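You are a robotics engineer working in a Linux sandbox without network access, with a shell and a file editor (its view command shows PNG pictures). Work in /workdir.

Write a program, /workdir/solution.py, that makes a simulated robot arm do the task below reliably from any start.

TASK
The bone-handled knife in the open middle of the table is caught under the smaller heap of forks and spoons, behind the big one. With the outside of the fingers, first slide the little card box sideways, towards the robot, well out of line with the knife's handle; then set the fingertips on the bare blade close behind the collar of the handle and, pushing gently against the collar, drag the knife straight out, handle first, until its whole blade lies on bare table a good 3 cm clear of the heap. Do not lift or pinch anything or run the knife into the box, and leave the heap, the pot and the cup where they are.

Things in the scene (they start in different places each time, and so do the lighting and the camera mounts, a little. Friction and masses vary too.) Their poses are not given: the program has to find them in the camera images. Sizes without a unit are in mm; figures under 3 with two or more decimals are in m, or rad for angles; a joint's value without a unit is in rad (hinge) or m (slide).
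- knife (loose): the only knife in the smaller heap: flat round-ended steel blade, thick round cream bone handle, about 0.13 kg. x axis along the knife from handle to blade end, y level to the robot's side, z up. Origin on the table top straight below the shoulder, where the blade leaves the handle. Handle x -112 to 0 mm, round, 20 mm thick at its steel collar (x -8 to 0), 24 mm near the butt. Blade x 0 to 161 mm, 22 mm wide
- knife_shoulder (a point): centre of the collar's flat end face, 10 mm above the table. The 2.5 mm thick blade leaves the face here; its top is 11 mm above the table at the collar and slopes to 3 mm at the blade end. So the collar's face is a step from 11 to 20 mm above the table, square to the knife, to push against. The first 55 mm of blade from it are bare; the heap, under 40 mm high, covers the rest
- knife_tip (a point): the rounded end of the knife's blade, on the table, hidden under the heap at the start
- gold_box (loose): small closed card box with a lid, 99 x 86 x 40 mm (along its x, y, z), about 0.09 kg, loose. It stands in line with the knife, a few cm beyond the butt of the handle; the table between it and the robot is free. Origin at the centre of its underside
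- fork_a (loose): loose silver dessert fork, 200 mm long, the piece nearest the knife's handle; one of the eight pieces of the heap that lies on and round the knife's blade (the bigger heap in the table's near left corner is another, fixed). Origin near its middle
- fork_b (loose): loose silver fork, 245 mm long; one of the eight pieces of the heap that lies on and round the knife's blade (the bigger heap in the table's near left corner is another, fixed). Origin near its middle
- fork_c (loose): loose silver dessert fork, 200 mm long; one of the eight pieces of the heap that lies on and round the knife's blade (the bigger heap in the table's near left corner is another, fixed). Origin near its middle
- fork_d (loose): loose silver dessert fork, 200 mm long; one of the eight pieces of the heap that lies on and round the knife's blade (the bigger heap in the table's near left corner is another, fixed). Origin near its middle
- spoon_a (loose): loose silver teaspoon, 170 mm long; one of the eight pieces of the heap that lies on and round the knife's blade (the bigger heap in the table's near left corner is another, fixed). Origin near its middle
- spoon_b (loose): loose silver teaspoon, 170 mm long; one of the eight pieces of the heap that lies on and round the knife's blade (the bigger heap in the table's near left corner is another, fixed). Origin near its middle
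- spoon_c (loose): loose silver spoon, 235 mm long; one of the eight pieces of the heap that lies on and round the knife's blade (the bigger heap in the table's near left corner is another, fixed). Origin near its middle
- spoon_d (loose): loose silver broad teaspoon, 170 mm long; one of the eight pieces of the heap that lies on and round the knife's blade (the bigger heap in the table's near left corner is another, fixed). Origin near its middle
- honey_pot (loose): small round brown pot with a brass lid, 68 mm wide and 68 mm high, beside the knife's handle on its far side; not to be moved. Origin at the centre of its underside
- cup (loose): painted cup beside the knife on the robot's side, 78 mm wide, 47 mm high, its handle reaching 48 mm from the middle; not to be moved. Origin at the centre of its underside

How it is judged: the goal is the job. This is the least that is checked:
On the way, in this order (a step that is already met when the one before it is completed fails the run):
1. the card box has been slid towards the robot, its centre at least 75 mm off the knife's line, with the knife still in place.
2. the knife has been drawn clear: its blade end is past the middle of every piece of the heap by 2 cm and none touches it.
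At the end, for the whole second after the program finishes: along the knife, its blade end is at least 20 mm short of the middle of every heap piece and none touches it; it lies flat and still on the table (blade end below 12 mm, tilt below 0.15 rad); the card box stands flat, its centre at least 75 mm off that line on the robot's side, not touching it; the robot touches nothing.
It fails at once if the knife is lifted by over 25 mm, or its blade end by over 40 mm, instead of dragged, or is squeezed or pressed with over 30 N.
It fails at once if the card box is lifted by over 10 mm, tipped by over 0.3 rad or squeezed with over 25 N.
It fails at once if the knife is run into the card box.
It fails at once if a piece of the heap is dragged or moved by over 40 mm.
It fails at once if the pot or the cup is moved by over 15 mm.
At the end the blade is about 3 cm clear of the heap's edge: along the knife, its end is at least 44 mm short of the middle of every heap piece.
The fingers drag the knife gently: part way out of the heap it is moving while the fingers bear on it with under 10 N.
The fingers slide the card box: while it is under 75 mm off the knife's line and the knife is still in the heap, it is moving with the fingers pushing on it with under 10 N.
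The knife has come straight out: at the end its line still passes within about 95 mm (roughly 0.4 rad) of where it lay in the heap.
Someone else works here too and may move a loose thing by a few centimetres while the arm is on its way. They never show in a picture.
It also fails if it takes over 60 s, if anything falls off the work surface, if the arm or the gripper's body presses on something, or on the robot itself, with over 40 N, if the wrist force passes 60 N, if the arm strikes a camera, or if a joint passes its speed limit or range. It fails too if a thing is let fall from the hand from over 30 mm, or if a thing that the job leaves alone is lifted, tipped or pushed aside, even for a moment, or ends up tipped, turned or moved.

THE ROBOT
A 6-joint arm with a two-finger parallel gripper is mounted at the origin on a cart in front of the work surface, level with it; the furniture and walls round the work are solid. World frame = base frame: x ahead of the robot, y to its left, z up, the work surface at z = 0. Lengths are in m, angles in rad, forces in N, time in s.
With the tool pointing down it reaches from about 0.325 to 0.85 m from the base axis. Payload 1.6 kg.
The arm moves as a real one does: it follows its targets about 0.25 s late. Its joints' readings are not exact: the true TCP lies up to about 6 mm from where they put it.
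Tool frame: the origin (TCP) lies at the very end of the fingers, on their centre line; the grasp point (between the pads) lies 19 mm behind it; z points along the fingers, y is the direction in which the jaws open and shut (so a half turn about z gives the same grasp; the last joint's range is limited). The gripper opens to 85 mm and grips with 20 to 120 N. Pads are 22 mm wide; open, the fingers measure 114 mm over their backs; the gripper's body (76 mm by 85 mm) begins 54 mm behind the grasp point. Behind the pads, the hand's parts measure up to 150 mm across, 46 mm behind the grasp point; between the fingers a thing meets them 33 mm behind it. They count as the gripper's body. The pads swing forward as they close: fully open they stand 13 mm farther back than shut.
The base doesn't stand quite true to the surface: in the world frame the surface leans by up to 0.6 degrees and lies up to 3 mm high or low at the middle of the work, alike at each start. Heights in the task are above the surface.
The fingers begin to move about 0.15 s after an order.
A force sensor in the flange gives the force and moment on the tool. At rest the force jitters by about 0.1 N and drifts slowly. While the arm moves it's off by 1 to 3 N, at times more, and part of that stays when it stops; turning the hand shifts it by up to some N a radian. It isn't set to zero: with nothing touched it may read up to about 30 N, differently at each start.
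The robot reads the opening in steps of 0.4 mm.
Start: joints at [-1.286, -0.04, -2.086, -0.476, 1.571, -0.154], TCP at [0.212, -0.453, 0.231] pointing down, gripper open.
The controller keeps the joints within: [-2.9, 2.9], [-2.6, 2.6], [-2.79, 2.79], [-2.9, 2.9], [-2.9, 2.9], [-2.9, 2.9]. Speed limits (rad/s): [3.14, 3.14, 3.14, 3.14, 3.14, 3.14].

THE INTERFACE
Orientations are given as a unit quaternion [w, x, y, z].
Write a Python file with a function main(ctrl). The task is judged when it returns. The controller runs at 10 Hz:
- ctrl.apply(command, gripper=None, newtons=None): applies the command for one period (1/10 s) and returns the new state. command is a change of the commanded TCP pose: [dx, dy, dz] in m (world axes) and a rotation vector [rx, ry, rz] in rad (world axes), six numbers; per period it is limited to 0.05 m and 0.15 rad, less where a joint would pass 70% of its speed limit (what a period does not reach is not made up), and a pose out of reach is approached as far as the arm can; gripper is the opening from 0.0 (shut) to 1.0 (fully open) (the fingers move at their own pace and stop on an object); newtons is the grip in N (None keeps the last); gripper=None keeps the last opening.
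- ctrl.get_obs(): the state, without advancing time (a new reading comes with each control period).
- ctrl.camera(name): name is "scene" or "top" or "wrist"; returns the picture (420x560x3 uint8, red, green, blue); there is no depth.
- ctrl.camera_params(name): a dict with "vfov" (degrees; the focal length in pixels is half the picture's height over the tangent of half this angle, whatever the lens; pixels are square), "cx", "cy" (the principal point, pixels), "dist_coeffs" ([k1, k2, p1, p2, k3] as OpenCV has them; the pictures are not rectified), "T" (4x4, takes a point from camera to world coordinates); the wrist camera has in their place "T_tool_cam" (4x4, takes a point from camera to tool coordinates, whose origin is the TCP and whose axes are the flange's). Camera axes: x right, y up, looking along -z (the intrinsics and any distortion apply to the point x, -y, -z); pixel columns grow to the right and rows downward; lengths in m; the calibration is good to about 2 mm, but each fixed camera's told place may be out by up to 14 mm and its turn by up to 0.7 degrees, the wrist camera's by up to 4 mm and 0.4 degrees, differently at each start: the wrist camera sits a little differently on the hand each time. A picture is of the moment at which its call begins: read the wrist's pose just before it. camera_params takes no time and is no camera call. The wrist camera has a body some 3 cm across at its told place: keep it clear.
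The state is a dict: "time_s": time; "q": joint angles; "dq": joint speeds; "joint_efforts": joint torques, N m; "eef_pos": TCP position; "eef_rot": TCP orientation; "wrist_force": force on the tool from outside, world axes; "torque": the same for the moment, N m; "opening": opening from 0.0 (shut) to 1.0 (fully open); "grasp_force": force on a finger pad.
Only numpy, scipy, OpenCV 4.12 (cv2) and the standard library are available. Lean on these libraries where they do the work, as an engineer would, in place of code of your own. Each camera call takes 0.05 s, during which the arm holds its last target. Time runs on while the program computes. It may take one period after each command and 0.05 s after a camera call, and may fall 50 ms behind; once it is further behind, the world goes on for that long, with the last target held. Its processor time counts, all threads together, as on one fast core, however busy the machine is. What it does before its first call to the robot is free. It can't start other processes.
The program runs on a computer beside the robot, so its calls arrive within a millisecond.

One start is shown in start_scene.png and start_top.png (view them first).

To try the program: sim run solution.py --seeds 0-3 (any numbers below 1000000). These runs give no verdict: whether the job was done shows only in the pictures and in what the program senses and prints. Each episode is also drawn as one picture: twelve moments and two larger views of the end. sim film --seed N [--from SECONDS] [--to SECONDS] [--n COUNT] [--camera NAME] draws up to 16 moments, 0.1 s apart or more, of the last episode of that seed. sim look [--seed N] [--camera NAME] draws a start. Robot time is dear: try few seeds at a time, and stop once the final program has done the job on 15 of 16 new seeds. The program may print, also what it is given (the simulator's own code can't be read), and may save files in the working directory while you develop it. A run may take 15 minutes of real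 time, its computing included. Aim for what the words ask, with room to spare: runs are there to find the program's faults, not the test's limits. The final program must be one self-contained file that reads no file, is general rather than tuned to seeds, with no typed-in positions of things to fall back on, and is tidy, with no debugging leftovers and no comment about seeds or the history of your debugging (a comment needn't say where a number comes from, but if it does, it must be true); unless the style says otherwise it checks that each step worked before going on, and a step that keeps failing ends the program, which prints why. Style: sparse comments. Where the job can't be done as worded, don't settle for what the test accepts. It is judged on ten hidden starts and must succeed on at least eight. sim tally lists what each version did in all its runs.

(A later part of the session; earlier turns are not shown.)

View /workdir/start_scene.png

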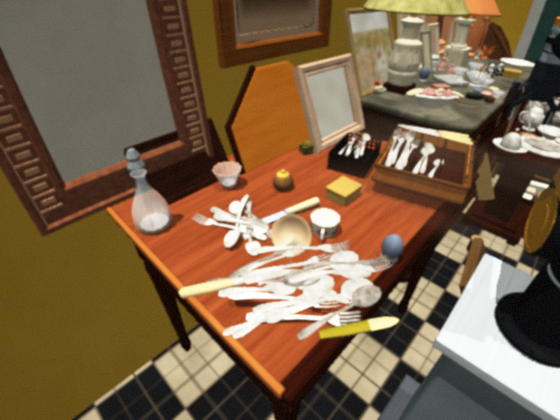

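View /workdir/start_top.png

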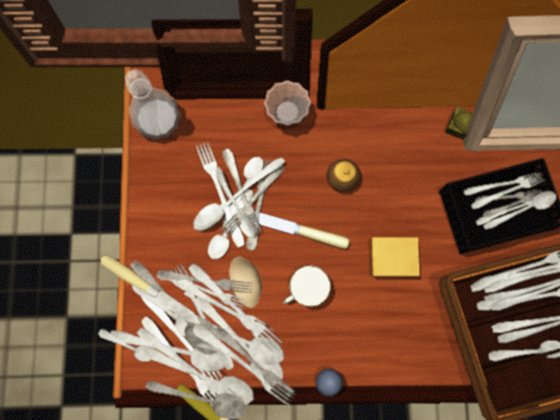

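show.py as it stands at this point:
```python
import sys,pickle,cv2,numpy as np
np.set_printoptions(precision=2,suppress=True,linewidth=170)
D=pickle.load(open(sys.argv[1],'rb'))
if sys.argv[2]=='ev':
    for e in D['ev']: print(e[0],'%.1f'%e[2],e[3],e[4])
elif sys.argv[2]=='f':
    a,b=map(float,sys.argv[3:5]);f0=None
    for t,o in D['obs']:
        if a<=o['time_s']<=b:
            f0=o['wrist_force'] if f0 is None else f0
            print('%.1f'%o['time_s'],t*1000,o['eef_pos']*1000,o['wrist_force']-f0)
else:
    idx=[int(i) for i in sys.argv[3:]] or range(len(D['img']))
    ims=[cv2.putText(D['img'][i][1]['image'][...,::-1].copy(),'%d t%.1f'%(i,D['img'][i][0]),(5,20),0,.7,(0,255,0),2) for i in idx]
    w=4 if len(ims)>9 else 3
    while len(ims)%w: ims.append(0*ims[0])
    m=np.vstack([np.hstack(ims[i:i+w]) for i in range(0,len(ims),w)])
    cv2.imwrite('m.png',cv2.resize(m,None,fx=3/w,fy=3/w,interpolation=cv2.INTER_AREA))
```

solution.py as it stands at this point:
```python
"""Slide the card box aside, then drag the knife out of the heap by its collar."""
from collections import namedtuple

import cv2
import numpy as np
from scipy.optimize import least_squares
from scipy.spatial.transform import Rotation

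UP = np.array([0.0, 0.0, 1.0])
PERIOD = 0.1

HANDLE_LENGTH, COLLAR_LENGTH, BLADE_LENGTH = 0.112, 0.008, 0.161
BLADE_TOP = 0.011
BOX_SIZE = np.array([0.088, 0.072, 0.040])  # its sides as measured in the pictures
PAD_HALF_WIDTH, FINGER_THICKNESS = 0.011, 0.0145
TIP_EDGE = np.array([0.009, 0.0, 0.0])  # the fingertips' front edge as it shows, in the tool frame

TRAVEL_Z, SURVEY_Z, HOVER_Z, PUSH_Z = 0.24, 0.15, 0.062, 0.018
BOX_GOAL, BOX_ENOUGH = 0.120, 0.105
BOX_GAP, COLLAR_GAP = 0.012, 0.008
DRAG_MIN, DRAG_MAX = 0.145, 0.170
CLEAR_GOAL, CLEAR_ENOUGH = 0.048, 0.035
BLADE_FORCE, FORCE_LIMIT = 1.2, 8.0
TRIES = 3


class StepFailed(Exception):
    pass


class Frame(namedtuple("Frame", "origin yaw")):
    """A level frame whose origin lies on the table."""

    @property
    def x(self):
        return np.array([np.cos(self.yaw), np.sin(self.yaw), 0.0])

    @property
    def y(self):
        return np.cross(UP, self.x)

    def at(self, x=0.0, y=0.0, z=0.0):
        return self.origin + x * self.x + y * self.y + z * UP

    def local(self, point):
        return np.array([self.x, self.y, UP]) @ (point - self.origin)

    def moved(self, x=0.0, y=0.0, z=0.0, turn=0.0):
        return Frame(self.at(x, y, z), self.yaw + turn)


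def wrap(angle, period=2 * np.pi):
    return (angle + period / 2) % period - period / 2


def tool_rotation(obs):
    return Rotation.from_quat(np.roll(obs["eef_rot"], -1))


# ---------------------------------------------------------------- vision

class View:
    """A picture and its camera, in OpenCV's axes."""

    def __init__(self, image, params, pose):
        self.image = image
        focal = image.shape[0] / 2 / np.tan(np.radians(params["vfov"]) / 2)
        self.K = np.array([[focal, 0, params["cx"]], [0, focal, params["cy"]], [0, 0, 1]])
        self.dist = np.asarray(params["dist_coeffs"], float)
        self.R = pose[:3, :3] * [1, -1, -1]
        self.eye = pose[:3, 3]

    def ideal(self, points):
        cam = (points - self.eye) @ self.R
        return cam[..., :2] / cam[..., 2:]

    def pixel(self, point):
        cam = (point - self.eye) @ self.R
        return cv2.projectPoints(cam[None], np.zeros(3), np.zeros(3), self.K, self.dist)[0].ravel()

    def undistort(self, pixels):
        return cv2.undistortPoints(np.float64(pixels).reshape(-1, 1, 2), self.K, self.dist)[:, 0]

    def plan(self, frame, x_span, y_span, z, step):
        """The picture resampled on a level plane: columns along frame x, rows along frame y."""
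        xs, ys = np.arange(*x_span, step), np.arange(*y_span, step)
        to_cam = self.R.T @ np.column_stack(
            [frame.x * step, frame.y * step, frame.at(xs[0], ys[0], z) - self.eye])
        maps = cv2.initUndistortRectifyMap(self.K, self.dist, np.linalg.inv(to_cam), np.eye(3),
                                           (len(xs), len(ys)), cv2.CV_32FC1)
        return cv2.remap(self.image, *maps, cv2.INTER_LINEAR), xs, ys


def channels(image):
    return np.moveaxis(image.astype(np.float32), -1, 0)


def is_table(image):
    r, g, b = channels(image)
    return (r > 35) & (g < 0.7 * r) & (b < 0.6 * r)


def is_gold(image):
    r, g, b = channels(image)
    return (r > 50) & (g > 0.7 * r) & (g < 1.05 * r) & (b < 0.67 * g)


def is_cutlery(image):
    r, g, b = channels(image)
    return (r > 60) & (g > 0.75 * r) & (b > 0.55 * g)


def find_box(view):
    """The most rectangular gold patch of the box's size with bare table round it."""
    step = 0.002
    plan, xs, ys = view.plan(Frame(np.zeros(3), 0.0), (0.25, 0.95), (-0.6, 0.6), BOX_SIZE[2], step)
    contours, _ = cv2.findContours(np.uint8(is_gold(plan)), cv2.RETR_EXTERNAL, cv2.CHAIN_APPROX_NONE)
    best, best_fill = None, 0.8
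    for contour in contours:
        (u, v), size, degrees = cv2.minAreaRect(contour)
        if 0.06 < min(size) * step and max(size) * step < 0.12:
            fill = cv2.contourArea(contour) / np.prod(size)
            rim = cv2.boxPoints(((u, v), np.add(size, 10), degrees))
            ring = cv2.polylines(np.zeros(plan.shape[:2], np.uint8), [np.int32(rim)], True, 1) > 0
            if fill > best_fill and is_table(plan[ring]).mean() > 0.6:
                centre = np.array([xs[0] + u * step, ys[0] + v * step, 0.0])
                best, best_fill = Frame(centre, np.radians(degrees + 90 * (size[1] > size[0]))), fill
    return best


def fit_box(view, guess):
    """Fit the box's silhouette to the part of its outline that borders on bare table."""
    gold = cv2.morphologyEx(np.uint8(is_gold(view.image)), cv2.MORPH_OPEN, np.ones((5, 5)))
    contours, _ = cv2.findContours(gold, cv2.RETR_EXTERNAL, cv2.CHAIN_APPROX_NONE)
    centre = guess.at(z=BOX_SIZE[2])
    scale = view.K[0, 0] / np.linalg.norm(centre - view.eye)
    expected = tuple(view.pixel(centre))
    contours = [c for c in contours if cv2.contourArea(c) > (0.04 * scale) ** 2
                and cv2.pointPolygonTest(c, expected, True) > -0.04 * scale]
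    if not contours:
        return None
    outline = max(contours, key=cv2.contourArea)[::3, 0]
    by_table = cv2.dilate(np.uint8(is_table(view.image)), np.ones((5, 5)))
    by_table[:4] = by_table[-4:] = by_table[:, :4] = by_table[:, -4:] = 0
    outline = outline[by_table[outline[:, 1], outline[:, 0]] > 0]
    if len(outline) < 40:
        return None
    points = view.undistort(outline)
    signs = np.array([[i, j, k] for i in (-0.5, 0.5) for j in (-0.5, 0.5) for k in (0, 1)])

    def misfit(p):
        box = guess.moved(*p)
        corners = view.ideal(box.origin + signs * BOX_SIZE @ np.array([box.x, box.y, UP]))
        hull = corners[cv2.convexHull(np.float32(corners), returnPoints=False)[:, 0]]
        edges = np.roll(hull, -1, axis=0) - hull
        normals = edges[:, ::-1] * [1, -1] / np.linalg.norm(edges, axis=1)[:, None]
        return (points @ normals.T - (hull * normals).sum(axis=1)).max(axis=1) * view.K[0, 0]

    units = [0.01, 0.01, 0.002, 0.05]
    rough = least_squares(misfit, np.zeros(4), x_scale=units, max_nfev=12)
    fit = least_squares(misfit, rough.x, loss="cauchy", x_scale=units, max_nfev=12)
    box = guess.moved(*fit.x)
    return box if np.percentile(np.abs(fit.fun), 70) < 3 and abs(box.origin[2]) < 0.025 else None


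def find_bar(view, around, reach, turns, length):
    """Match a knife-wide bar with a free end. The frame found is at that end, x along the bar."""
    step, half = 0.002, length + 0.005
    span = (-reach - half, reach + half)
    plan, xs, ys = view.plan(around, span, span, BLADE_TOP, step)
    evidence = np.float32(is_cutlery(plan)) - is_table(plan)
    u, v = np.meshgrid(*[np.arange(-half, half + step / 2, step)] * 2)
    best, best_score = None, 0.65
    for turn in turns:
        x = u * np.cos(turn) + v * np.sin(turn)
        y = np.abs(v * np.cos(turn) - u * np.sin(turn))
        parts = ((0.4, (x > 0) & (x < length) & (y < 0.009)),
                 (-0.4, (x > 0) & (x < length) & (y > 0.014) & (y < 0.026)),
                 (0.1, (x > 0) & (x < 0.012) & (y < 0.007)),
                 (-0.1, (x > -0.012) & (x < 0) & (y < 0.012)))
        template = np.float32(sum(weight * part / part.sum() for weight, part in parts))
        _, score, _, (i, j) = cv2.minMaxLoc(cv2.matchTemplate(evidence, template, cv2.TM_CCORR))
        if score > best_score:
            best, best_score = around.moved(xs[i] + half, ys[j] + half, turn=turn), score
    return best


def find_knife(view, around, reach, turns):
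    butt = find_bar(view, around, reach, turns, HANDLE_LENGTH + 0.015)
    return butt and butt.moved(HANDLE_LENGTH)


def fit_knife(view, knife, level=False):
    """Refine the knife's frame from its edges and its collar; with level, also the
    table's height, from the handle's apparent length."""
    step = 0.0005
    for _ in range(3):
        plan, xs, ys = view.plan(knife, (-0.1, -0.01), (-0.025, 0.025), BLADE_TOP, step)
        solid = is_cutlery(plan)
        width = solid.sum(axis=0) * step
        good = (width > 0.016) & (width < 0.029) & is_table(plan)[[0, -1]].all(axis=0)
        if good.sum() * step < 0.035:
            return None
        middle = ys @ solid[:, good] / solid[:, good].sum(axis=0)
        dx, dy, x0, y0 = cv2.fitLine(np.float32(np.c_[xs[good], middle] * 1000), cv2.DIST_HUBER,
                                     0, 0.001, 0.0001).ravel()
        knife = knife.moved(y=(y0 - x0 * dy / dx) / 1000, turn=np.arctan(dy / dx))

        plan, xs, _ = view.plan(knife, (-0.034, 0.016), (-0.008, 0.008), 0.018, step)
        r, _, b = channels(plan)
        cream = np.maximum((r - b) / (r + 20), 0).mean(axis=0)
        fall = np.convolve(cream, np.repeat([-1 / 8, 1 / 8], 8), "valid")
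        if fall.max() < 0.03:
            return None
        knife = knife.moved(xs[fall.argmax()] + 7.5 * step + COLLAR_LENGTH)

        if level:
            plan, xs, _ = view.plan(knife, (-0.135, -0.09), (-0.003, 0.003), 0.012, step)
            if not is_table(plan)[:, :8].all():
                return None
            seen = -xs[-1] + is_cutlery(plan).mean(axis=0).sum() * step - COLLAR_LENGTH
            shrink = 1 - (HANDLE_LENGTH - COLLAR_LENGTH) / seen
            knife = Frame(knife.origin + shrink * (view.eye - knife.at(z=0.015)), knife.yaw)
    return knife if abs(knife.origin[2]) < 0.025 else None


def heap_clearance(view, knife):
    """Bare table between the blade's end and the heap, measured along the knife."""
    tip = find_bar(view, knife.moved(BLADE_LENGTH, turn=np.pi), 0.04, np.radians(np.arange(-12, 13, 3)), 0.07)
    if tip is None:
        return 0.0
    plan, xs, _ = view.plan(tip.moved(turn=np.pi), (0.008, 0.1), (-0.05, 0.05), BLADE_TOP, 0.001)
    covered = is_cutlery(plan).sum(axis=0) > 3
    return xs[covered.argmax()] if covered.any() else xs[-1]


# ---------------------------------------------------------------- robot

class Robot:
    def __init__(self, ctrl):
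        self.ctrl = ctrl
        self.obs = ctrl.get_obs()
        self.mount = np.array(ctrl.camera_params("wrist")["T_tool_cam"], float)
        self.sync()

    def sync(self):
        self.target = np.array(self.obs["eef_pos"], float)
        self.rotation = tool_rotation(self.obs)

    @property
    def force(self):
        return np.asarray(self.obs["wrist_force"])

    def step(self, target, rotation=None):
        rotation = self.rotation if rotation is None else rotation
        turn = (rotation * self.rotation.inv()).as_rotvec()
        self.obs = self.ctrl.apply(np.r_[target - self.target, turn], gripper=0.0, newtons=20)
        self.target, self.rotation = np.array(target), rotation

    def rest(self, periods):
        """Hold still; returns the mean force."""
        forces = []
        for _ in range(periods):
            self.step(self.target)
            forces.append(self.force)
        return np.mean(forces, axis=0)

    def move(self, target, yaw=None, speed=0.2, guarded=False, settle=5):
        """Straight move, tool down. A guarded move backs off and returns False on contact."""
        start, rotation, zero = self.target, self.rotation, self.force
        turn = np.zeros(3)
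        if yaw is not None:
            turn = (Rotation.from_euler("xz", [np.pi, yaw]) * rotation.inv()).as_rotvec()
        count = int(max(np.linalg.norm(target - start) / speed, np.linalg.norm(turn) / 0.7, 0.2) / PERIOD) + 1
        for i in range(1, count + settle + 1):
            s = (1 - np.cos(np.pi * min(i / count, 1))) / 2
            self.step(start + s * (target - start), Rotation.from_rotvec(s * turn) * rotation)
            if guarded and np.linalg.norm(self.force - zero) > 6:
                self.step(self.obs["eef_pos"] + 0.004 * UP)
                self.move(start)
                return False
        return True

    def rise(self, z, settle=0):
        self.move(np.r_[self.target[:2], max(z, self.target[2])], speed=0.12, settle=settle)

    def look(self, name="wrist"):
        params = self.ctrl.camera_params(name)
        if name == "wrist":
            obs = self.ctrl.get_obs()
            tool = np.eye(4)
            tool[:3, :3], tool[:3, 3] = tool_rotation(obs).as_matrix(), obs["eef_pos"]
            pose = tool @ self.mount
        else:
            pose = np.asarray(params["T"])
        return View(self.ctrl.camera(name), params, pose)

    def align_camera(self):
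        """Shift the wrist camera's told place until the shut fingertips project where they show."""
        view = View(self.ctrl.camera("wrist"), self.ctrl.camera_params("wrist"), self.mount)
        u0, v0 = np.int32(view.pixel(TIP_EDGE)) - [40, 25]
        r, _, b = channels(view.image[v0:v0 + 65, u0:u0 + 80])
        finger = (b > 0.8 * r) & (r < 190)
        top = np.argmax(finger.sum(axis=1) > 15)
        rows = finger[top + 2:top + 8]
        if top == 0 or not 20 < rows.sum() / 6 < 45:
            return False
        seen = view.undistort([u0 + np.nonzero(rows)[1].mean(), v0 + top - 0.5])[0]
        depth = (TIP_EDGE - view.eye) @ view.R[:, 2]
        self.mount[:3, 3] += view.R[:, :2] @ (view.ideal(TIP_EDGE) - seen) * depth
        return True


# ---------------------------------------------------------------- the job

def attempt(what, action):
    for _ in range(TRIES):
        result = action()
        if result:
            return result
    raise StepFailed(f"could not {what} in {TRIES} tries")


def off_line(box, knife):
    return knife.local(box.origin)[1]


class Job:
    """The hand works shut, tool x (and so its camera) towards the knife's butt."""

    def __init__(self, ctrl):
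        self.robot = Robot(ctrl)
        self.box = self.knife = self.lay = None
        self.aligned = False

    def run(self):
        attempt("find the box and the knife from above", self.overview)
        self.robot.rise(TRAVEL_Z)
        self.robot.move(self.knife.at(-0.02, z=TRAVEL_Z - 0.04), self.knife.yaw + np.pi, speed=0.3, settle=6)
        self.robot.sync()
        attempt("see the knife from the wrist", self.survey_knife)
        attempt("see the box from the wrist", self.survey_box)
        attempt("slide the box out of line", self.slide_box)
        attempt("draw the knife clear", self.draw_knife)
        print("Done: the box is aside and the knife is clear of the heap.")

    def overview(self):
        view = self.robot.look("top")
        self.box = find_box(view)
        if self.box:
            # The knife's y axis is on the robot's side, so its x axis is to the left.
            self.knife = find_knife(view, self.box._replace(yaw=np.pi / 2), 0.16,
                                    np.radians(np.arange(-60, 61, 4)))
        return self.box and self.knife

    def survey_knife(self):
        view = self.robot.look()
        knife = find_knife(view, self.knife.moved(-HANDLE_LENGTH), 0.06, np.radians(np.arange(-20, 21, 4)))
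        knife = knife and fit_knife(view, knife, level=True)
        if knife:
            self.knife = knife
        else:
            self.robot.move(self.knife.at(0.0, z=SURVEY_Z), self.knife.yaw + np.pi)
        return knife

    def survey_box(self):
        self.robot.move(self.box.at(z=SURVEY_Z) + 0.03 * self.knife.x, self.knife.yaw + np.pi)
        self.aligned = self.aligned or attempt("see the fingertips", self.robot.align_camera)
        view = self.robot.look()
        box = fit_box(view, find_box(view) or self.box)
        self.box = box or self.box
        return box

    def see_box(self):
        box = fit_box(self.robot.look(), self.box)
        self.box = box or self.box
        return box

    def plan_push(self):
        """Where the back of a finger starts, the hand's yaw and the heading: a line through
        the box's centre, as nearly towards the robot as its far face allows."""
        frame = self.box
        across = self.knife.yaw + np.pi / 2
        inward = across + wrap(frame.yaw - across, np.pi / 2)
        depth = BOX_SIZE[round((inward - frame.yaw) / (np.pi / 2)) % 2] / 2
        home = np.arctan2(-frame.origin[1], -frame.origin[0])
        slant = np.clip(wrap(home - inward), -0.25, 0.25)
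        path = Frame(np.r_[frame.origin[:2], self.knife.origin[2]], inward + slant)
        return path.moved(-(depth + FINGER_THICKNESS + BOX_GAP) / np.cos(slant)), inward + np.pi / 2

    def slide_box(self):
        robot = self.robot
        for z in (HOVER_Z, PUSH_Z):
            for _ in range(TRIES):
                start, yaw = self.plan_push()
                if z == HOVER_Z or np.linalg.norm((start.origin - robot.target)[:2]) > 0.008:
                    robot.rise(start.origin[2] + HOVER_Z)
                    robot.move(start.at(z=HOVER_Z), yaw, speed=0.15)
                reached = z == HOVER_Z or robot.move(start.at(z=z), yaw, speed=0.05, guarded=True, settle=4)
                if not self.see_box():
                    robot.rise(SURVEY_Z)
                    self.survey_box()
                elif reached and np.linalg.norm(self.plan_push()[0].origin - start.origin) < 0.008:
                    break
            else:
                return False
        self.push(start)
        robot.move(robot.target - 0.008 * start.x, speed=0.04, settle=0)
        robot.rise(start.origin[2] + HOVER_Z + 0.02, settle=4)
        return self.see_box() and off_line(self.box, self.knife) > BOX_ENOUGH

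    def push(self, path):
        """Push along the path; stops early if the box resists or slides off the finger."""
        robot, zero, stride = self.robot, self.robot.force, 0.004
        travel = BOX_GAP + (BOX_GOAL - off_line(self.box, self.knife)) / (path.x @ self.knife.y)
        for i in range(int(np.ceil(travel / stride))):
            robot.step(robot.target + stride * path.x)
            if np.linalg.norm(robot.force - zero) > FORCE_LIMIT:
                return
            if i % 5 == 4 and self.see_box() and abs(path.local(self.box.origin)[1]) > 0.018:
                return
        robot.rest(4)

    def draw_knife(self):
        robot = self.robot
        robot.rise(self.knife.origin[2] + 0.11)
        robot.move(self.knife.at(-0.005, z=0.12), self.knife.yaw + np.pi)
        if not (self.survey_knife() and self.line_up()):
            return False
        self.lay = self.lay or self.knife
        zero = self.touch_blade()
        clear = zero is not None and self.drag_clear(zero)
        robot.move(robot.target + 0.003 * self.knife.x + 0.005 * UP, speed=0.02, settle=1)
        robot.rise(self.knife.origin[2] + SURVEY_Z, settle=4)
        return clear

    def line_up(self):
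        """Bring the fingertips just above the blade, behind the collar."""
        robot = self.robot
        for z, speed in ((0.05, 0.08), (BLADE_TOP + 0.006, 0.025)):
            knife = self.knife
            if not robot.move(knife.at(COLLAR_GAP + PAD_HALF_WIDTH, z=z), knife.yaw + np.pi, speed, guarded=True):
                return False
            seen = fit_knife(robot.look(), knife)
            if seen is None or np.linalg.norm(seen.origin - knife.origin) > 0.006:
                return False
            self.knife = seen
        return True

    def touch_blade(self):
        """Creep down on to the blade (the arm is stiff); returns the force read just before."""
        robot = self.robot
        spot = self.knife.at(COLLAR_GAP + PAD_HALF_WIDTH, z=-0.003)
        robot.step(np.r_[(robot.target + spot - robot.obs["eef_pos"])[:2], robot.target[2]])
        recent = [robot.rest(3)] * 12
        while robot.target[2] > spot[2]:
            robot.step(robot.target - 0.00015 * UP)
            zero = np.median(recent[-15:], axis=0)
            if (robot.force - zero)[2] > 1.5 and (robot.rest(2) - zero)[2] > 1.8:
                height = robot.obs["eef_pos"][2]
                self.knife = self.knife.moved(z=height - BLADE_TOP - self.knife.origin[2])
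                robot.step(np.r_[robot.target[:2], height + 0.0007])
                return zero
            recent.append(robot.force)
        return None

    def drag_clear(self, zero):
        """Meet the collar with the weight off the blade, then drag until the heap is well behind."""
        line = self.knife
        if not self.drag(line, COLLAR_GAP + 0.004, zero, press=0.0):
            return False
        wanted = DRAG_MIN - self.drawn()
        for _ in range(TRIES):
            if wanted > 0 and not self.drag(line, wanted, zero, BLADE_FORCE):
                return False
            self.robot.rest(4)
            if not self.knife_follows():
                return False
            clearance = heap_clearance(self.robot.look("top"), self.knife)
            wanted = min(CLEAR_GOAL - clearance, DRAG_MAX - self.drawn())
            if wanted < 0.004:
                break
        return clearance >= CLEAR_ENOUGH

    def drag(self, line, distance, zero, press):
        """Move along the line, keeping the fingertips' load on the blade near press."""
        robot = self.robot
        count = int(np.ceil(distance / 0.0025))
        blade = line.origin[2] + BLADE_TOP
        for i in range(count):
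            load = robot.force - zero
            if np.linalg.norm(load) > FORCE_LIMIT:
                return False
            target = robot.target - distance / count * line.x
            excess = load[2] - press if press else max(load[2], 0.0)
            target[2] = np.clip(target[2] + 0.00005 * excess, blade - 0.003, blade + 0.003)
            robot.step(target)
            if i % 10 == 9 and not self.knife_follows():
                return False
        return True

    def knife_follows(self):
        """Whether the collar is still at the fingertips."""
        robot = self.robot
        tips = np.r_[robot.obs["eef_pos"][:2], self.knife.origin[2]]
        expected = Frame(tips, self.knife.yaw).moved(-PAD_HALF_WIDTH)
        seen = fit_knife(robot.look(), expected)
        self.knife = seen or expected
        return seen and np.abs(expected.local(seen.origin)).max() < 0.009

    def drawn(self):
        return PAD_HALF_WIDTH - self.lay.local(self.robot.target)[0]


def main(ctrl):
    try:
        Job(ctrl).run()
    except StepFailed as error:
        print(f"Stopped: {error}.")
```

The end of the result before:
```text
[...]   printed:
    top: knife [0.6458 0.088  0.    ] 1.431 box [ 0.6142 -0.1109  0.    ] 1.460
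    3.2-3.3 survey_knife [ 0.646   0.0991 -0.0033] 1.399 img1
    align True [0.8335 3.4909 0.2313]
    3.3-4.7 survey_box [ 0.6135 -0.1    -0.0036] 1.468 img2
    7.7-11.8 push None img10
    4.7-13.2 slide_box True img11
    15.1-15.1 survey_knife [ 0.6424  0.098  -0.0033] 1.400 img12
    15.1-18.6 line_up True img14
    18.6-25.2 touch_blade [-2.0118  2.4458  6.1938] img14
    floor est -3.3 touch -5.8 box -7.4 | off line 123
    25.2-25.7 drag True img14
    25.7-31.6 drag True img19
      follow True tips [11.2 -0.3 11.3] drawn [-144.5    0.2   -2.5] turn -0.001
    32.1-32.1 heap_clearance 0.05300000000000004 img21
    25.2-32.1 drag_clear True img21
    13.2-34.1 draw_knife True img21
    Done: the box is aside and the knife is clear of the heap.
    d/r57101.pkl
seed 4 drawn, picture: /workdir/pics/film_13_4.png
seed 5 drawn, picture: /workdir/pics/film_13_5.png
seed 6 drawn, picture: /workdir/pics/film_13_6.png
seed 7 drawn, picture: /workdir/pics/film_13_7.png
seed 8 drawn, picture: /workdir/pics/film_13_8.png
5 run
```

```bash
cd /workdir; cat > diff.py <<'E'
import sys,pickle,cv2,numpy as np
T=[]
for f in sys.argv[1:]:
    D=pickle.load(open(f'd/r{f}.pkl','rb'))
    tops=[v['image'] for t,v in D['img'] if v['eye'][2]>1]
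    a,b=[cv2.cvtColor(i,cv2.COLOR_RGB2BGR)[110:390,170:470] for i in (tops[0],tops[-1])]
    m=np.dstack([b[...,0],b[...,0],a[...,0]])
    T.append(cv2.putText(cv2.resize(m,None,fx=1.4,fy=1.4),f,(5,20),0,.6,(0,255,0),2))
while len(T)%4:T.append(0*T[0])
cv2.imwrite('m.png',np.vstack([np.hstack(T[i:i+4]) for i in range(0,len(T),4)]))
E
python3 diff.py 77809 70844 85208 81685 58404 62603 77126 57101; sed -n '/^class Job/,$p' solution.py
```

View /workdir/m.png

```text
class Job:
    """The hand works shut, tool x (and so its camera) towards the knife's butt."""

    def __init__(self, ctrl):
        self.robot = Robot(ctrl)
        self.box = self.knife = self.lay = None
        self.aligned = False

    def run(self):
        attempt("find the box and the knife from above", self.overview)
        self.robot.rise(TRAVEL_Z)
        self.robot.move(self.knife.at(-0.02, z=TRAVEL_Z - 0.04), self.knife.yaw + np.pi, speed=0.3, settle=6)
        self.robot.sync()
        attempt("see the knife from the wrist", self.survey_knife)
        attempt("see the box from the wrist", self.survey_box)
        attempt("slide the box out of line", self.slide_box)
        attempt("draw the knife clear", self.draw_knife)
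        print("Done: the box is aside and the knife is clear of the heap.")

    def overview(self):
        view = self.robot.look("top")
        self.box = find_box(view)
        if self.box:
            # The knife's y axis is on the robot's side, so its x axis is to the left.
            self.knife = find_knife(view, self.box._replace(yaw=np.pi / 2), 0.16,
                                    np.radians(np.arange(-60, 61, 4)))
        return self.box and self.knife

    def survey_knife(self):
        view = self.robot.look()
        knife = find_knife(view, self.knife.moved(-HANDLE_LENGTH), 0.06, np.radians(np.arange(-20, 21, 4)))
        knife = knife and fit_knife(view, knife, level=True)
        if knife:
            self.knife = knife
        else:
            self.robot.move(self.knife.at(0.0, z=SURVEY_Z), self.knife.yaw + np.pi)
        return knife

    def survey_box(self):
        self.robot.move(self.box.at(z=SURVEY_Z) + 0.03 * self.knife.x, self.knife.yaw + np.pi)
        self.aligned = self.aligned or attempt("see the fingertips", self.robot.align_camera)
        view = self.robot.look()
        box = fit_box(view, find_box(view) or self.box)
        self.box = box or self.box
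        return box

    def see_box(self):
        box = fit_box(self.robot.look(), self.box)
        self.box = box or self.box
        return box

    def plan_push(self):
        """Where the back of a finger starts, the hand's yaw and the heading: a line through
        the box's centre, as nearly towards the robot as its far face allows."""
        frame = self.box
        across = self.knife.yaw + np.pi / 2
        inward = across + wrap(frame.yaw - across, np.pi / 2)
        depth = BOX_SIZE[round((inward - frame.yaw) / (np.pi / 2)) % 2] / 2
        home = np.arctan2(-frame.origin[1], -frame.origin[0])
        slant = np.clip(wrap(home - inward), -0.25, 0.25)
        path = Frame(np.r_[frame.origin[:2], self.knife.origin[2]], inward + slant)
        return path.moved(-(depth + FINGER_THICKNESS + BOX_GAP) / np.cos(slant)), inward + np.pi / 2

    def slide_box(self):
        robot = self.robot
        for z in (HOVER_Z, PUSH_Z):
            for _ in range(TRIES):
                start, yaw = self.plan_push()
                if z == HOVER_Z or np.linalg.norm((start.origin - robot.target)[:2]) > 0.008:
                    robot.rise(start.origin[2] + HOVER_Z)
                    robot.move(start.at(z=HOVER_Z), yaw, speed=0.15)
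                reached = z == HOVER_Z or robot.move(start.at(z=z), yaw, speed=0.05, guarded=True, settle=4)
                if not self.see_box():
                    robot.rise(SURVEY_Z)
                    self.survey_box()
                elif reached and np.linalg.norm(self.plan_push()[0].origin - start.origin) < 0.008:
                    break
            else:
                return False
        self.push(start)
        robot.move(robot.target - 0.008 * start.x, speed=0.04, settle=0)
        robot.rise(start.origin[2] + HOVER_Z + 0.02, settle=4)
        return self.see_box() and off_line(self.box, self.knife) > BOX_ENOUGH

    def push(self, path):
        """Push along the path; stops early if the box resists or slides off the finger."""
        robot, zero, stride = self.robot, self.robot.force, 0.004
        travel = BOX_GAP + (BOX_GOAL - off_line(self.box, self.knife)) / (path.x @ self.knife.y)
        for i in range(int(np.ceil(travel / stride))):
            robot.step(robot.target + stride * path.x)
            if np.linalg.norm(robot.force - zero) > FORCE_LIMIT:
                return
            if i % 5 == 4 and self.see_box() and abs(path.local(self.box.origin)[1]) > 0.018:
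                return
        robot.rest(4)

    def draw_knife(self):
        robot = self.robot
        robot.rise(self.knife.origin[2] + 0.11)
        robot.move(self.knife.at(-0.005, z=0.12), self.knife.yaw + np.pi)
        if not (self.survey_knife() and self.line_up()):
            return False
        self.lay = self.lay or self.knife
        zero = self.touch_blade()
        clear = zero is not None and self.drag_clear(zero)
        robot.move(robot.target + 0.003 * self.knife.x + 0.005 * UP, speed=0.02, settle=1)
        robot.rise(self.knife.origin[2] + SURVEY_Z, settle=4)
        return clear

    def line_up(self):
        """Bring the fingertips just above the blade, behind the collar."""
        robot = self.robot
        for z, speed in ((0.05, 0.08), (BLADE_TOP + 0.006, 0.025)):
            knife = self.knife
            if not robot.move(knife.at(COLLAR_GAP + PAD_HALF_WIDTH, z=z), knife.yaw + np.pi, speed, guarded=True):
                return False
            seen = fit_knife(robot.look(), knife)
            if seen is None or np.linalg.norm(seen.origin - knife.origin) > 0.006:
                return False
            self.knife = seen
        return True

    def touch_blade(self):
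        """Creep down on to the blade (the arm is stiff); returns the force read just before."""
        robot = self.robot
        spot = self.knife.at(COLLAR_GAP + PAD_HALF_WIDTH, z=-0.003)
        robot.step(np.r_[(robot.target + spot - robot.obs["eef_pos"])[:2], robot.target[2]])
        recent = [robot.rest(3)] * 12
        while robot.target[2] > spot[2]:
            robot.step(robot.target - 0.00015 * UP)
            zero = np.median(recent[-15:], axis=0)
            if (robot.force - zero)[2] > 1.5 and (robot.rest(2) - zero)[2] > 1.8:
                height = robot.obs["eef_pos"][2]
                self.knife = self.knife.moved(z=height - BLADE_TOP - self.knife.origin[2])
                robot.step(np.r_[robot.target[:2], height + 0.0007])
                return zero
            recent.append(robot.force)
        return None

    def drag_clear(self, zero):
        """Meet the collar with the weight off the blade, then drag until the heap is well behind."""
        line = self.knife
        if not self.drag(line, COLLAR_GAP + 0.004, zero, press=0.0):
            return False
        wanted = DRAG_MIN - self.drawn()
        for _ in range(TRIES):
            if wanted > 0 and not self.drag(line, wanted, zero, BLADE_FORCE):
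                return False
            self.robot.rest(4)
            if not self.knife_follows():
                return False
            clearance = heap_clearance(self.robot.look("top"), self.knife)
            wanted = min(CLEAR_GOAL - clearance, DRAG_MAX - self.drawn())
            if wanted < 0.004:
                break
        return clearance >= CLEAR_ENOUGH

    def drag(self, line, distance, zero, press):
        """Move along the line, keeping the fingertips' load on the blade near press."""
        robot = self.robot
        count = int(np.ceil(distance / 0.0025))
        blade = line.origin[2] + BLADE_TOP
        for i in range(count):
            load = robot.force - zero
            if np.linalg.norm(load) > FORCE_LIMIT:
                return False
            target = robot.target - distance / count * line.x
            excess = load[2] - press if press else max(load[2], 0.0)
            target[2] = np.clip(target[2] + 0.00005 * excess, blade - 0.003, blade + 0.003)
            robot.step(target)
            if i % 10 == 9 and not self.knife_follows():
                return False
        return True

    def knife_follows(self):
        """Whether the collar is still at the fingertips."""
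        robot = self.robot
        tips = np.r_[robot.obs["eef_pos"][:2], self.knife.origin[2]]
        expected = Frame(tips, self.knife.yaw).moved(-PAD_HALF_WIDTH)
        seen = fit_knife(robot.look(), expected)
        self.knife = seen or expected
        return seen and np.abs(expected.local(seen.origin)).max() < 0.009

    def drawn(self):
        return PAD_HALF_WIDTH - self.lay.local(self.robot.target)[0]


def main(ctrl):
    try:
        Job(ctrl).run()
    except StepFailed as error:
        print(f"Stopped: {error}.")
```

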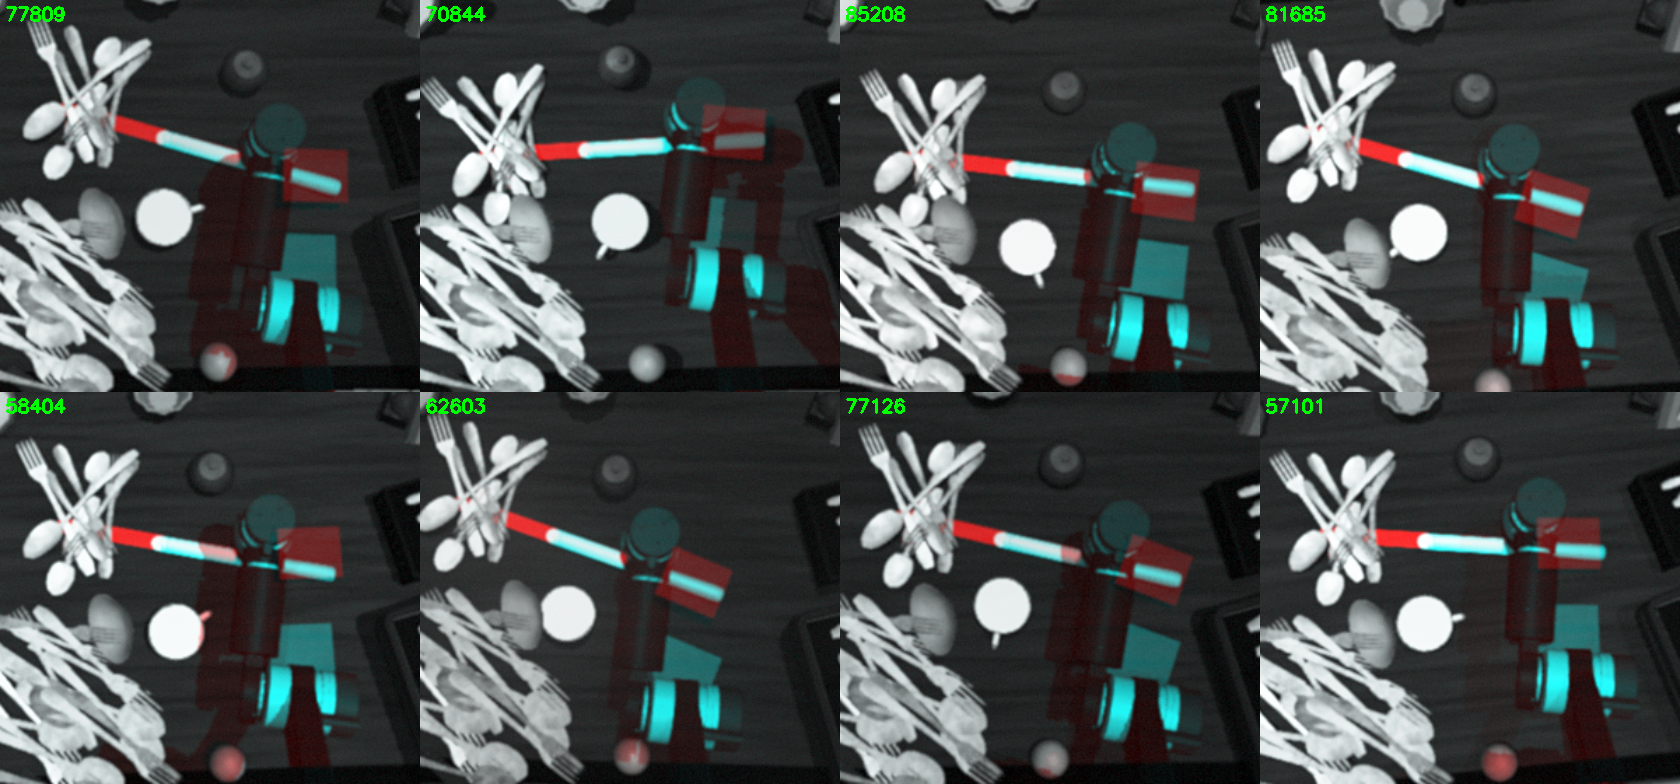

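```bash
cd /workdir; python3 - <<'E'
s=open('solution.py').read()
def R(a,b):
    global s
    assert s.count(a)==1,a
    s=s.replace(a,b)
R('''        if not (self.survey_knife() and self.line_up()):
            return False
''','''        if not self.survey_knife():
            return False
        if self.lay is None and off_line(self.box, self.knife) < BOX_LEAST:
            self.slide_box()
            return False
        if not self.line_up():
            return False
''')
R('BOX_GOAL, BOX_ENOUGH = 0.120, 0.105','BOX_GOAL, BOX_ENOUGH, BOX_LEAST = 0.120, 0.105, 0.090')
R('''        self.box = self.knife = self.lay = None
''','''        self.box = self.knife = None
        self.lay = None  # where the knife lay in the heap
''')
R('''        frame = self.box
''','''        box = self.box
''')
a=s.index('    def plan_push');b=s.index('    def slide_box')
s=s[:a]+s[a:b].replace('frame.','box.')+s[b:]
R('''"""Where the back of a finger starts, the hand's yaw and the heading: a line through
        the box's centre, as nearly towards the robot as its far face allows."""''','''"""The push's start and heading as a frame, and the hand's yaw. The push runs through
        the box's centre, as nearly towards the robot as its far face allows."""''')
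R('''        for z in (HOVER_Z, PUSH_Z):
''','''        # The box may be moved on the way, so look again at each height.
        for z in (HOVER_Z, PUSH_Z):
''')
open('solution.py','w').write(s)
E
cat > inj.py <<'E'
_sb=Job.see_box; _n={'see':0,'dk':0,'dr':0}
def _sb2(s):
    r=_sb(s); _n['see']+=1; print('   see',_fmt(r)) if _n['see']<7 else 0
    return r
Job.see_box=_sb2
_sl=Job.slide_box
def _sl2(s):
    if _n['see']==0: s.box=s.box.moved(.025,.03,turn=.2); print('INJECT box')
    return _sl(s)
Job.slide_box=_sl2
_dk=Job.draw_knife
def _dk2(s):
    _n['dk']+=1
    if _n['dk']==1: s.knife=s.knife.moved(.025,-.025,turn=.12); print('INJECT knife')
    return _dk(s)
Job.draw_knife=_dk2
E
cat > inj2.py <<'E'
_n={'f':0,'p':0}
_kf3=Job.knife_follows
def _k3(s):
    _n['f']+=1
    return _kf3(s) and _n['f']!=2
Job.knife_follows=_k3
_pu=Job.push
def _p3(s,path):
    global BOX_GOAL
    _n['p']+=1; BOX_GOAL=.05 if _n['p']==1 else .12
    return _pu(s,path)
Job.push=_p3
E
cat solution.py rec.py inj.py > dev.py; sim run dev.py --seeds 13;sim run dev.py --seeds 40; cat solution.py rec.py inj2.py > dev.py; sim run dev.py --seeds 25
```

```text
seed 13: ran (23.2 s)
  peaks (forces smoothed over 0.04 s; joint_speed as a share of its limit): {'wrist_N': 1.09, 'joint_speed': 0.45}
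  printed:
    top: knife [0.6566 0.157  0.    ] 1.292 box [ 0.6037 -0.0426  0.    ] 1.709
    3.5-3.5 survey_knife [ 0.6387  0.151  -0.0023] 1.291 img1
    align True [0.0167 0.1454 0.0046]
    3.5-5.0 survey_box [ 0.5891 -0.0482 -0.0006] 1.713 img2
    INJECT box
       see [ 0.5906 -0.0483 -0.0006] 1.717
       see [ 0.5881 -0.0462 -0.0051] 1.716
       see [ 0.5884 -0.0462 -0.0045] 1.715
       see [ 0.5888 -0.0463 -0.0027] 1.715
       see [ 0.5694 -0.0461 -0.0027] 1.714
       see [ 0.5494 -0.0447 -0.0028] 1.715
    9.3-13.7 push None img12
    5.0-15.1 slide_box True img13
    INJECT knife
    17.1-18.0 survey_knife None img14
    15.1-18.0 draw_knife False img14
    19.1-19.9 survey_knife None img15
    18.0-19.9 draw_knife False img15
    21.1-21.9 survey_knife None img16
    19.9-21.9 draw_knife False img16
    Stopped: could not draw the knife clear in 3 tries.
    d/r82127.pkl
seed 13 drawn, picture: /workdir/pics/film_14_13.png
1 run
seed 40: ran (22.8 s)
  peaks (forces smoothed over 0.04 s; joint_speed as a share of its limit): {'wrist_N': 1.37, 'joint_speed': 0.5}
  printed:
    top: knife [0.6042 0.0985 0.    ] 1.222 box [ 0.5439 -0.1048  0.    ] 1.144
    3.1-3.2 survey_knife [ 0.6257  0.1139 -0.0065] 1.225 img1
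    align True [-0.8072  4.5696 -0.2229]
    3.2-4.7 survey_box [ 0.5636 -0.0893 -0.0064] 1.164 img2
    INJECT box
       see [ 0.5637 -0.0904 -0.0064] 1.160
       see [ 0.5629 -0.0887 -0.0097] 1.162
       see [ 0.5627 -0.0888 -0.0096] 1.163
       see [ 0.5642 -0.089  -0.0062] 1.166
       see [ 0.5448 -0.0863 -0.0064] 1.178
       see [ 0.5251 -0.0832 -0.0064] 1.180
    8.8-13.2 push None img12
    4.7-14.6 slide_box True img13
    INJECT knife
    16.8-17.6 survey_knife None img14
    14.6-17.6 draw_knife False img14
    18.7-19.6 survey_knife None img15
    17.6-19.6 draw_knife False img15
    20.6-21.5 survey_knife None img16
    19.6-21.5 draw_knife False img16
    Stopped: could not draw the knife clear in 3 tries.
    d/r49506.pkl
seed 40 drawn, picture: /workdir/pics/film_15_40.png
1 run
seed 25: ran (56.9 s)
  peaks (forces smoothed over 0.04 s; joint_speed as a share of its limit): {'wrist_N': 4.68, 'joint_speed': 0.46}
  printed:
    top: knife [0.5949 0.0781 0.    ] 1.361 box [ 0.5436 -0.1294  0.    ] 1.736
    3.1-3.2 survey_knife [ 0.6101  0.0833 -0.0033] 1.343 img1
    align True [1.2313 4.6465 0.3416]
    3.2-4.7 survey_box [ 0.5536 -0.1269 -0.0034] 1.747 img2
    7.7-9.6 push None img6
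    4.7-10.9 slide_box False img7
    13.4-16.1 push None img13
    10.9-17.4 slide_box True img14
    19.4-19.4 survey_knife [ 0.6049  0.0829 -0.0022] 1.343 img15
    19.4-22.9 line_up True img17
    22.9-30.4 touch_blade [ 0.3147 -5.1109  0.6382] img17
    floor est -2.2 touch -5.9 box -6.1 | off line 116
    30.4-30.9 drag True img17
    30.9-33.0 drag False img19
    30.4-33.0 drag_clear False img19
    17.4-35.0 draw_knife False img19
    36.0-36.9 survey_knife None img20
    35.0-36.9 draw_knife False img20
    38.0-38.0 survey_knife [ 0.5925  0.0314 -0.0024] 1.344 img21
    38.0-41.5 line_up True img23
    41.5-48.9 touch_blade [ 0.7712 -5.3158  0.2843] img23
    floor est -2.4 touch -6.0 box -6.1 | off line 116
    48.9-49.4 drag True img23
    49.4-53.1 drag True img26
      follow True tips [10.7  0.5 11.4] drawn [-144.    -0.    -3.8] turn 0.005
    53.6-53.6 heap_clearance 0.05100000000000004 img28
    48.9-53.6 drag_clear True img28
    36.9-55.6 draw_knife True img28
    Done: the box is aside and the knife is clear of the heap.
    d/r61516.pkl
seed 25 drawn, picture: /workdir/pics/film_16_25.png
1 run
```

```bash
cd /workdir; python3 show.py d/r82127.pkl ev | tail -12; python3 show.py d/r61516.pkl ev | grep -E ' (19|20|21)$'; python3 show.py d/r61516.pkl im 19 20 21; cp m.png m1.png; python3 show.py d/r82127.pkl im 14 15 16; python3 -c "
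import cv2,numpy as np
cv2.imwrite('m.png',np.vstack([cv2.imread('m.png'),cv2.imread('m1.png')]))"
```

View /workdir/m.png

```text
find_knife 17.2 [ 0.6402  0.1515 -0.0023] 1.271 14
fit_knife 17.2 None 14
survey_knife 18.0 None 14
draw_knife 18.0 False 14
find_knife 19.1 [ 0.6402  0.1515 -0.0023] 1.271 15
fit_knife 19.1 None 15
survey_knife 19.9 None 15
draw_knife 19.9 False 15
find_knife 21.1 [ 0.6402  0.1515 -0.0023] 1.271 16
fit_knife 21.1 None 16
survey_knife 21.9 None 16
draw_knife 21.9 False 16
fit_knife 33.0 [ 0.594   0.0369 -0.0059] 1.344 19
drag 33.0 False 19
drag_clear 33.0 False 19
draw_knife 35.0 False 19
find_knife 36.1 [ 0.5931  0.0331 -0.0059] 1.344 20
fit_knife 36.1 None 20
survey_knife 36.9 None 20
draw_knife 36.9 False 20
find_knife 38.0 [ 0.5931  0.0331 -0.0059] 1.344 21
fit_knife 38.0 [ 0.5925  0.0314 -0.0024] 1.344 21
survey_knife 38.0 [ 0.5925  0.0314 -0.0024] 1.344 21
```

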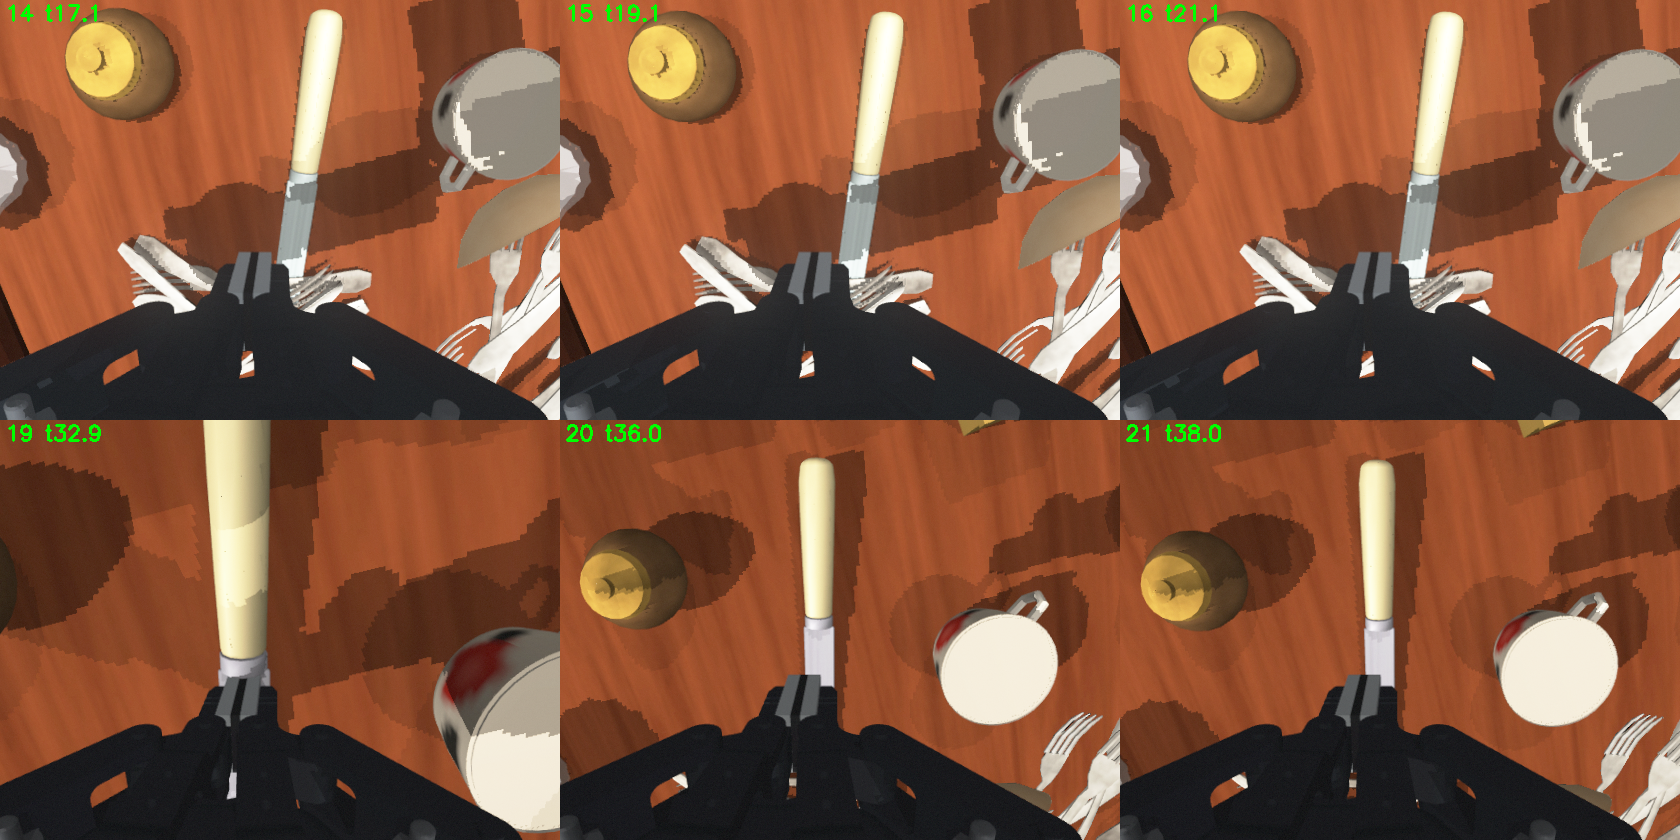

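```bash
cd /workdir; python3 - <<'E'
s=open('solution.py').read()
def R(a,b):
    global s
    assert s.count(a)==1,a
    s=s.replace(a,b)
R('(-0.135, -0.09)','(-0.123, -0.09)')
R('is_table(plan)[:, :8].all()','is_table(plan)[:, :4].mean() < 0.5')
R('if not is_table(plan)[:, :4].mean()','if is_table(plan)[:, :4].mean()')
a=s.index('    def survey_knife');b=s.index('    def survey_box')
s=s[:a]+'''    def survey_knife(self):
        self.robot.move(self.knife.at(-0.012, z=SURVEY_Z), self.knife.yaw + np.pi)
        view = self.robot.look()
        rough = find_knife(view, self.knife.moved(-HANDLE_LENGTH), 0.06, np.radians(np.arange(-20, 21, 4)))
        knife = rough and fit_knife(view, rough, level=True)
        self.knife = knife or rough or self.knife
        return knife

'''+s[b:]
R('''        robot.move(self.knife.at(-0.005, z=0.12), self.knife.yaw + np.pi)
        if not self.survey_knife():
            return False
''','''        attempt("see the knife from the wrist", self.survey_knife)
''')
R('self.knife.at(-0.02, z=TRAVEL_Z - 0.04), self.knife.yaw + np.pi, speed=0.3, settle=6','self.knife.at(-0.012, z=TRAVEL_Z - 0.04), self.knife.yaw + np.pi, speed=0.3, settle=6')
R('((0.05, 0.08),','((0.05, 0.1),')
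open('solution.py','w').write(s)
E
cat > t6.py <<'E'
import pickle,glob,numpy as np
from solution import *
np.set_printoptions(precision=4,suppress=True)
n=0
for f in glob.glob('d/r*.pkl'):
    D=pickle.load(open(f,'rb'))
    for e in D['ev']:
        if e[0]=='find_knife' and e[4]>0 and e[3]!='None':
            v=View.__new__(View);v.__dict__.update(D['img'][e[4]][1])
            w=e[3].replace('[','').replace(']','').split();k=Frame(np.array(w[:3],float),float(w[3]))
            r=fit_knife(v,k,True);print(f[3:8],e[4],r and r.origin[2].round(4),end=' | ')
E
python3 t6.py; echo; cat solution.py rec.py inj.py > dev.py; sim run dev.py --seeds 13
```

```text
77809 1 -0.0041 | 77809 13 -0.0028 | 82127 1 -0.0021 | 82127 14 None | 82127 15 None | 82127 16 None | 49506 1 -0.0065 | 49506 14 None | 49506 15 None | 49506 16 None | 62603 1 -0.0016 | 62603 12 -0.0003 | 87855 1 -0.0016 | 87855 12 -0.0027 | 77126 1 -0.0032 | 77126 12 -0.0032 | 81685 1 -0.0071 | 81685 12 -0.0062 | 57101 1 -0.0033 | 57101 12 -0.0033 | 58404 1 -0.0043 | 58404 13 -0.0036 | 70844 1 -0.004 | 70844 13 -0.0041 | 61516 1 -0.0039 | 61516 15 -0.0021 | 61516 20 -0.0024 | 61516 21 -0.0024 | 85208 1 -0.0033 | 85208 12 -0.0024 | 
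seed 13: ran (40.8 s, 0.05 s of it while the program computed)
  peaks (forces smoothed over 0.04 s; joint_speed as a share of its limit): {'wrist_N': 5.86, 'joint_speed': 0.46}
  printed:
    top: knife [0.6566 0.157  0.    ] 1.292 box [ 0.6037 -0.0426  0.    ] 1.709
    3.5-4.3 survey_knife [ 0.6391  0.1509 -0.    ] 1.288 img1
    align True [0.0167 0.1329 0.0046]
    4.3-5.8 survey_box [ 0.5891 -0.0482 -0.0005] 1.714 img2
    INJECT box
       see [ 0.5906 -0.0483 -0.0007] 1.718
       see [ 0.588  -0.0461 -0.0054] 1.716
       see [ 0.5884 -0.0463 -0.0046] 1.715
       see [ 0.5889 -0.0465 -0.0028] 1.716
       see [ 0.5693 -0.046  -0.0028] 1.714
       see [ 0.5494 -0.0447 -0.0028] 1.716
    10.2-14.6 push None img12
    5.8-15.9 slide_box True img13
    INJECT knife
    16.2-18.1 survey_knife [ 0.6393  0.1504 -0.    ] 1.284 img14
    18.1-21.6 line_up True img16
    21.6-30.6 touch_blade [-0.7318 16.8086  4.9037] img16
    floor est -0.0 touch -5.8 box -6.3 | off line 125
    30.6-31.1 drag True img16
    31.1-37.0 drag True img21
      follow True tips [10.7 -0.3 11.3] drawn [-144.     0.3   -5.8] turn 0.001
    37.5-37.5 heap_clearance 0.05200000000000004 img23
    30.6-37.5 drag_clear True img23
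    15.9-39.5 draw_knife True img23
    Done: the box is aside and the knife is clear of the heap.
    d/r82127.pkl
seed 13 drawn, picture: /workdir/pics/film_17_13.png
1 run
```

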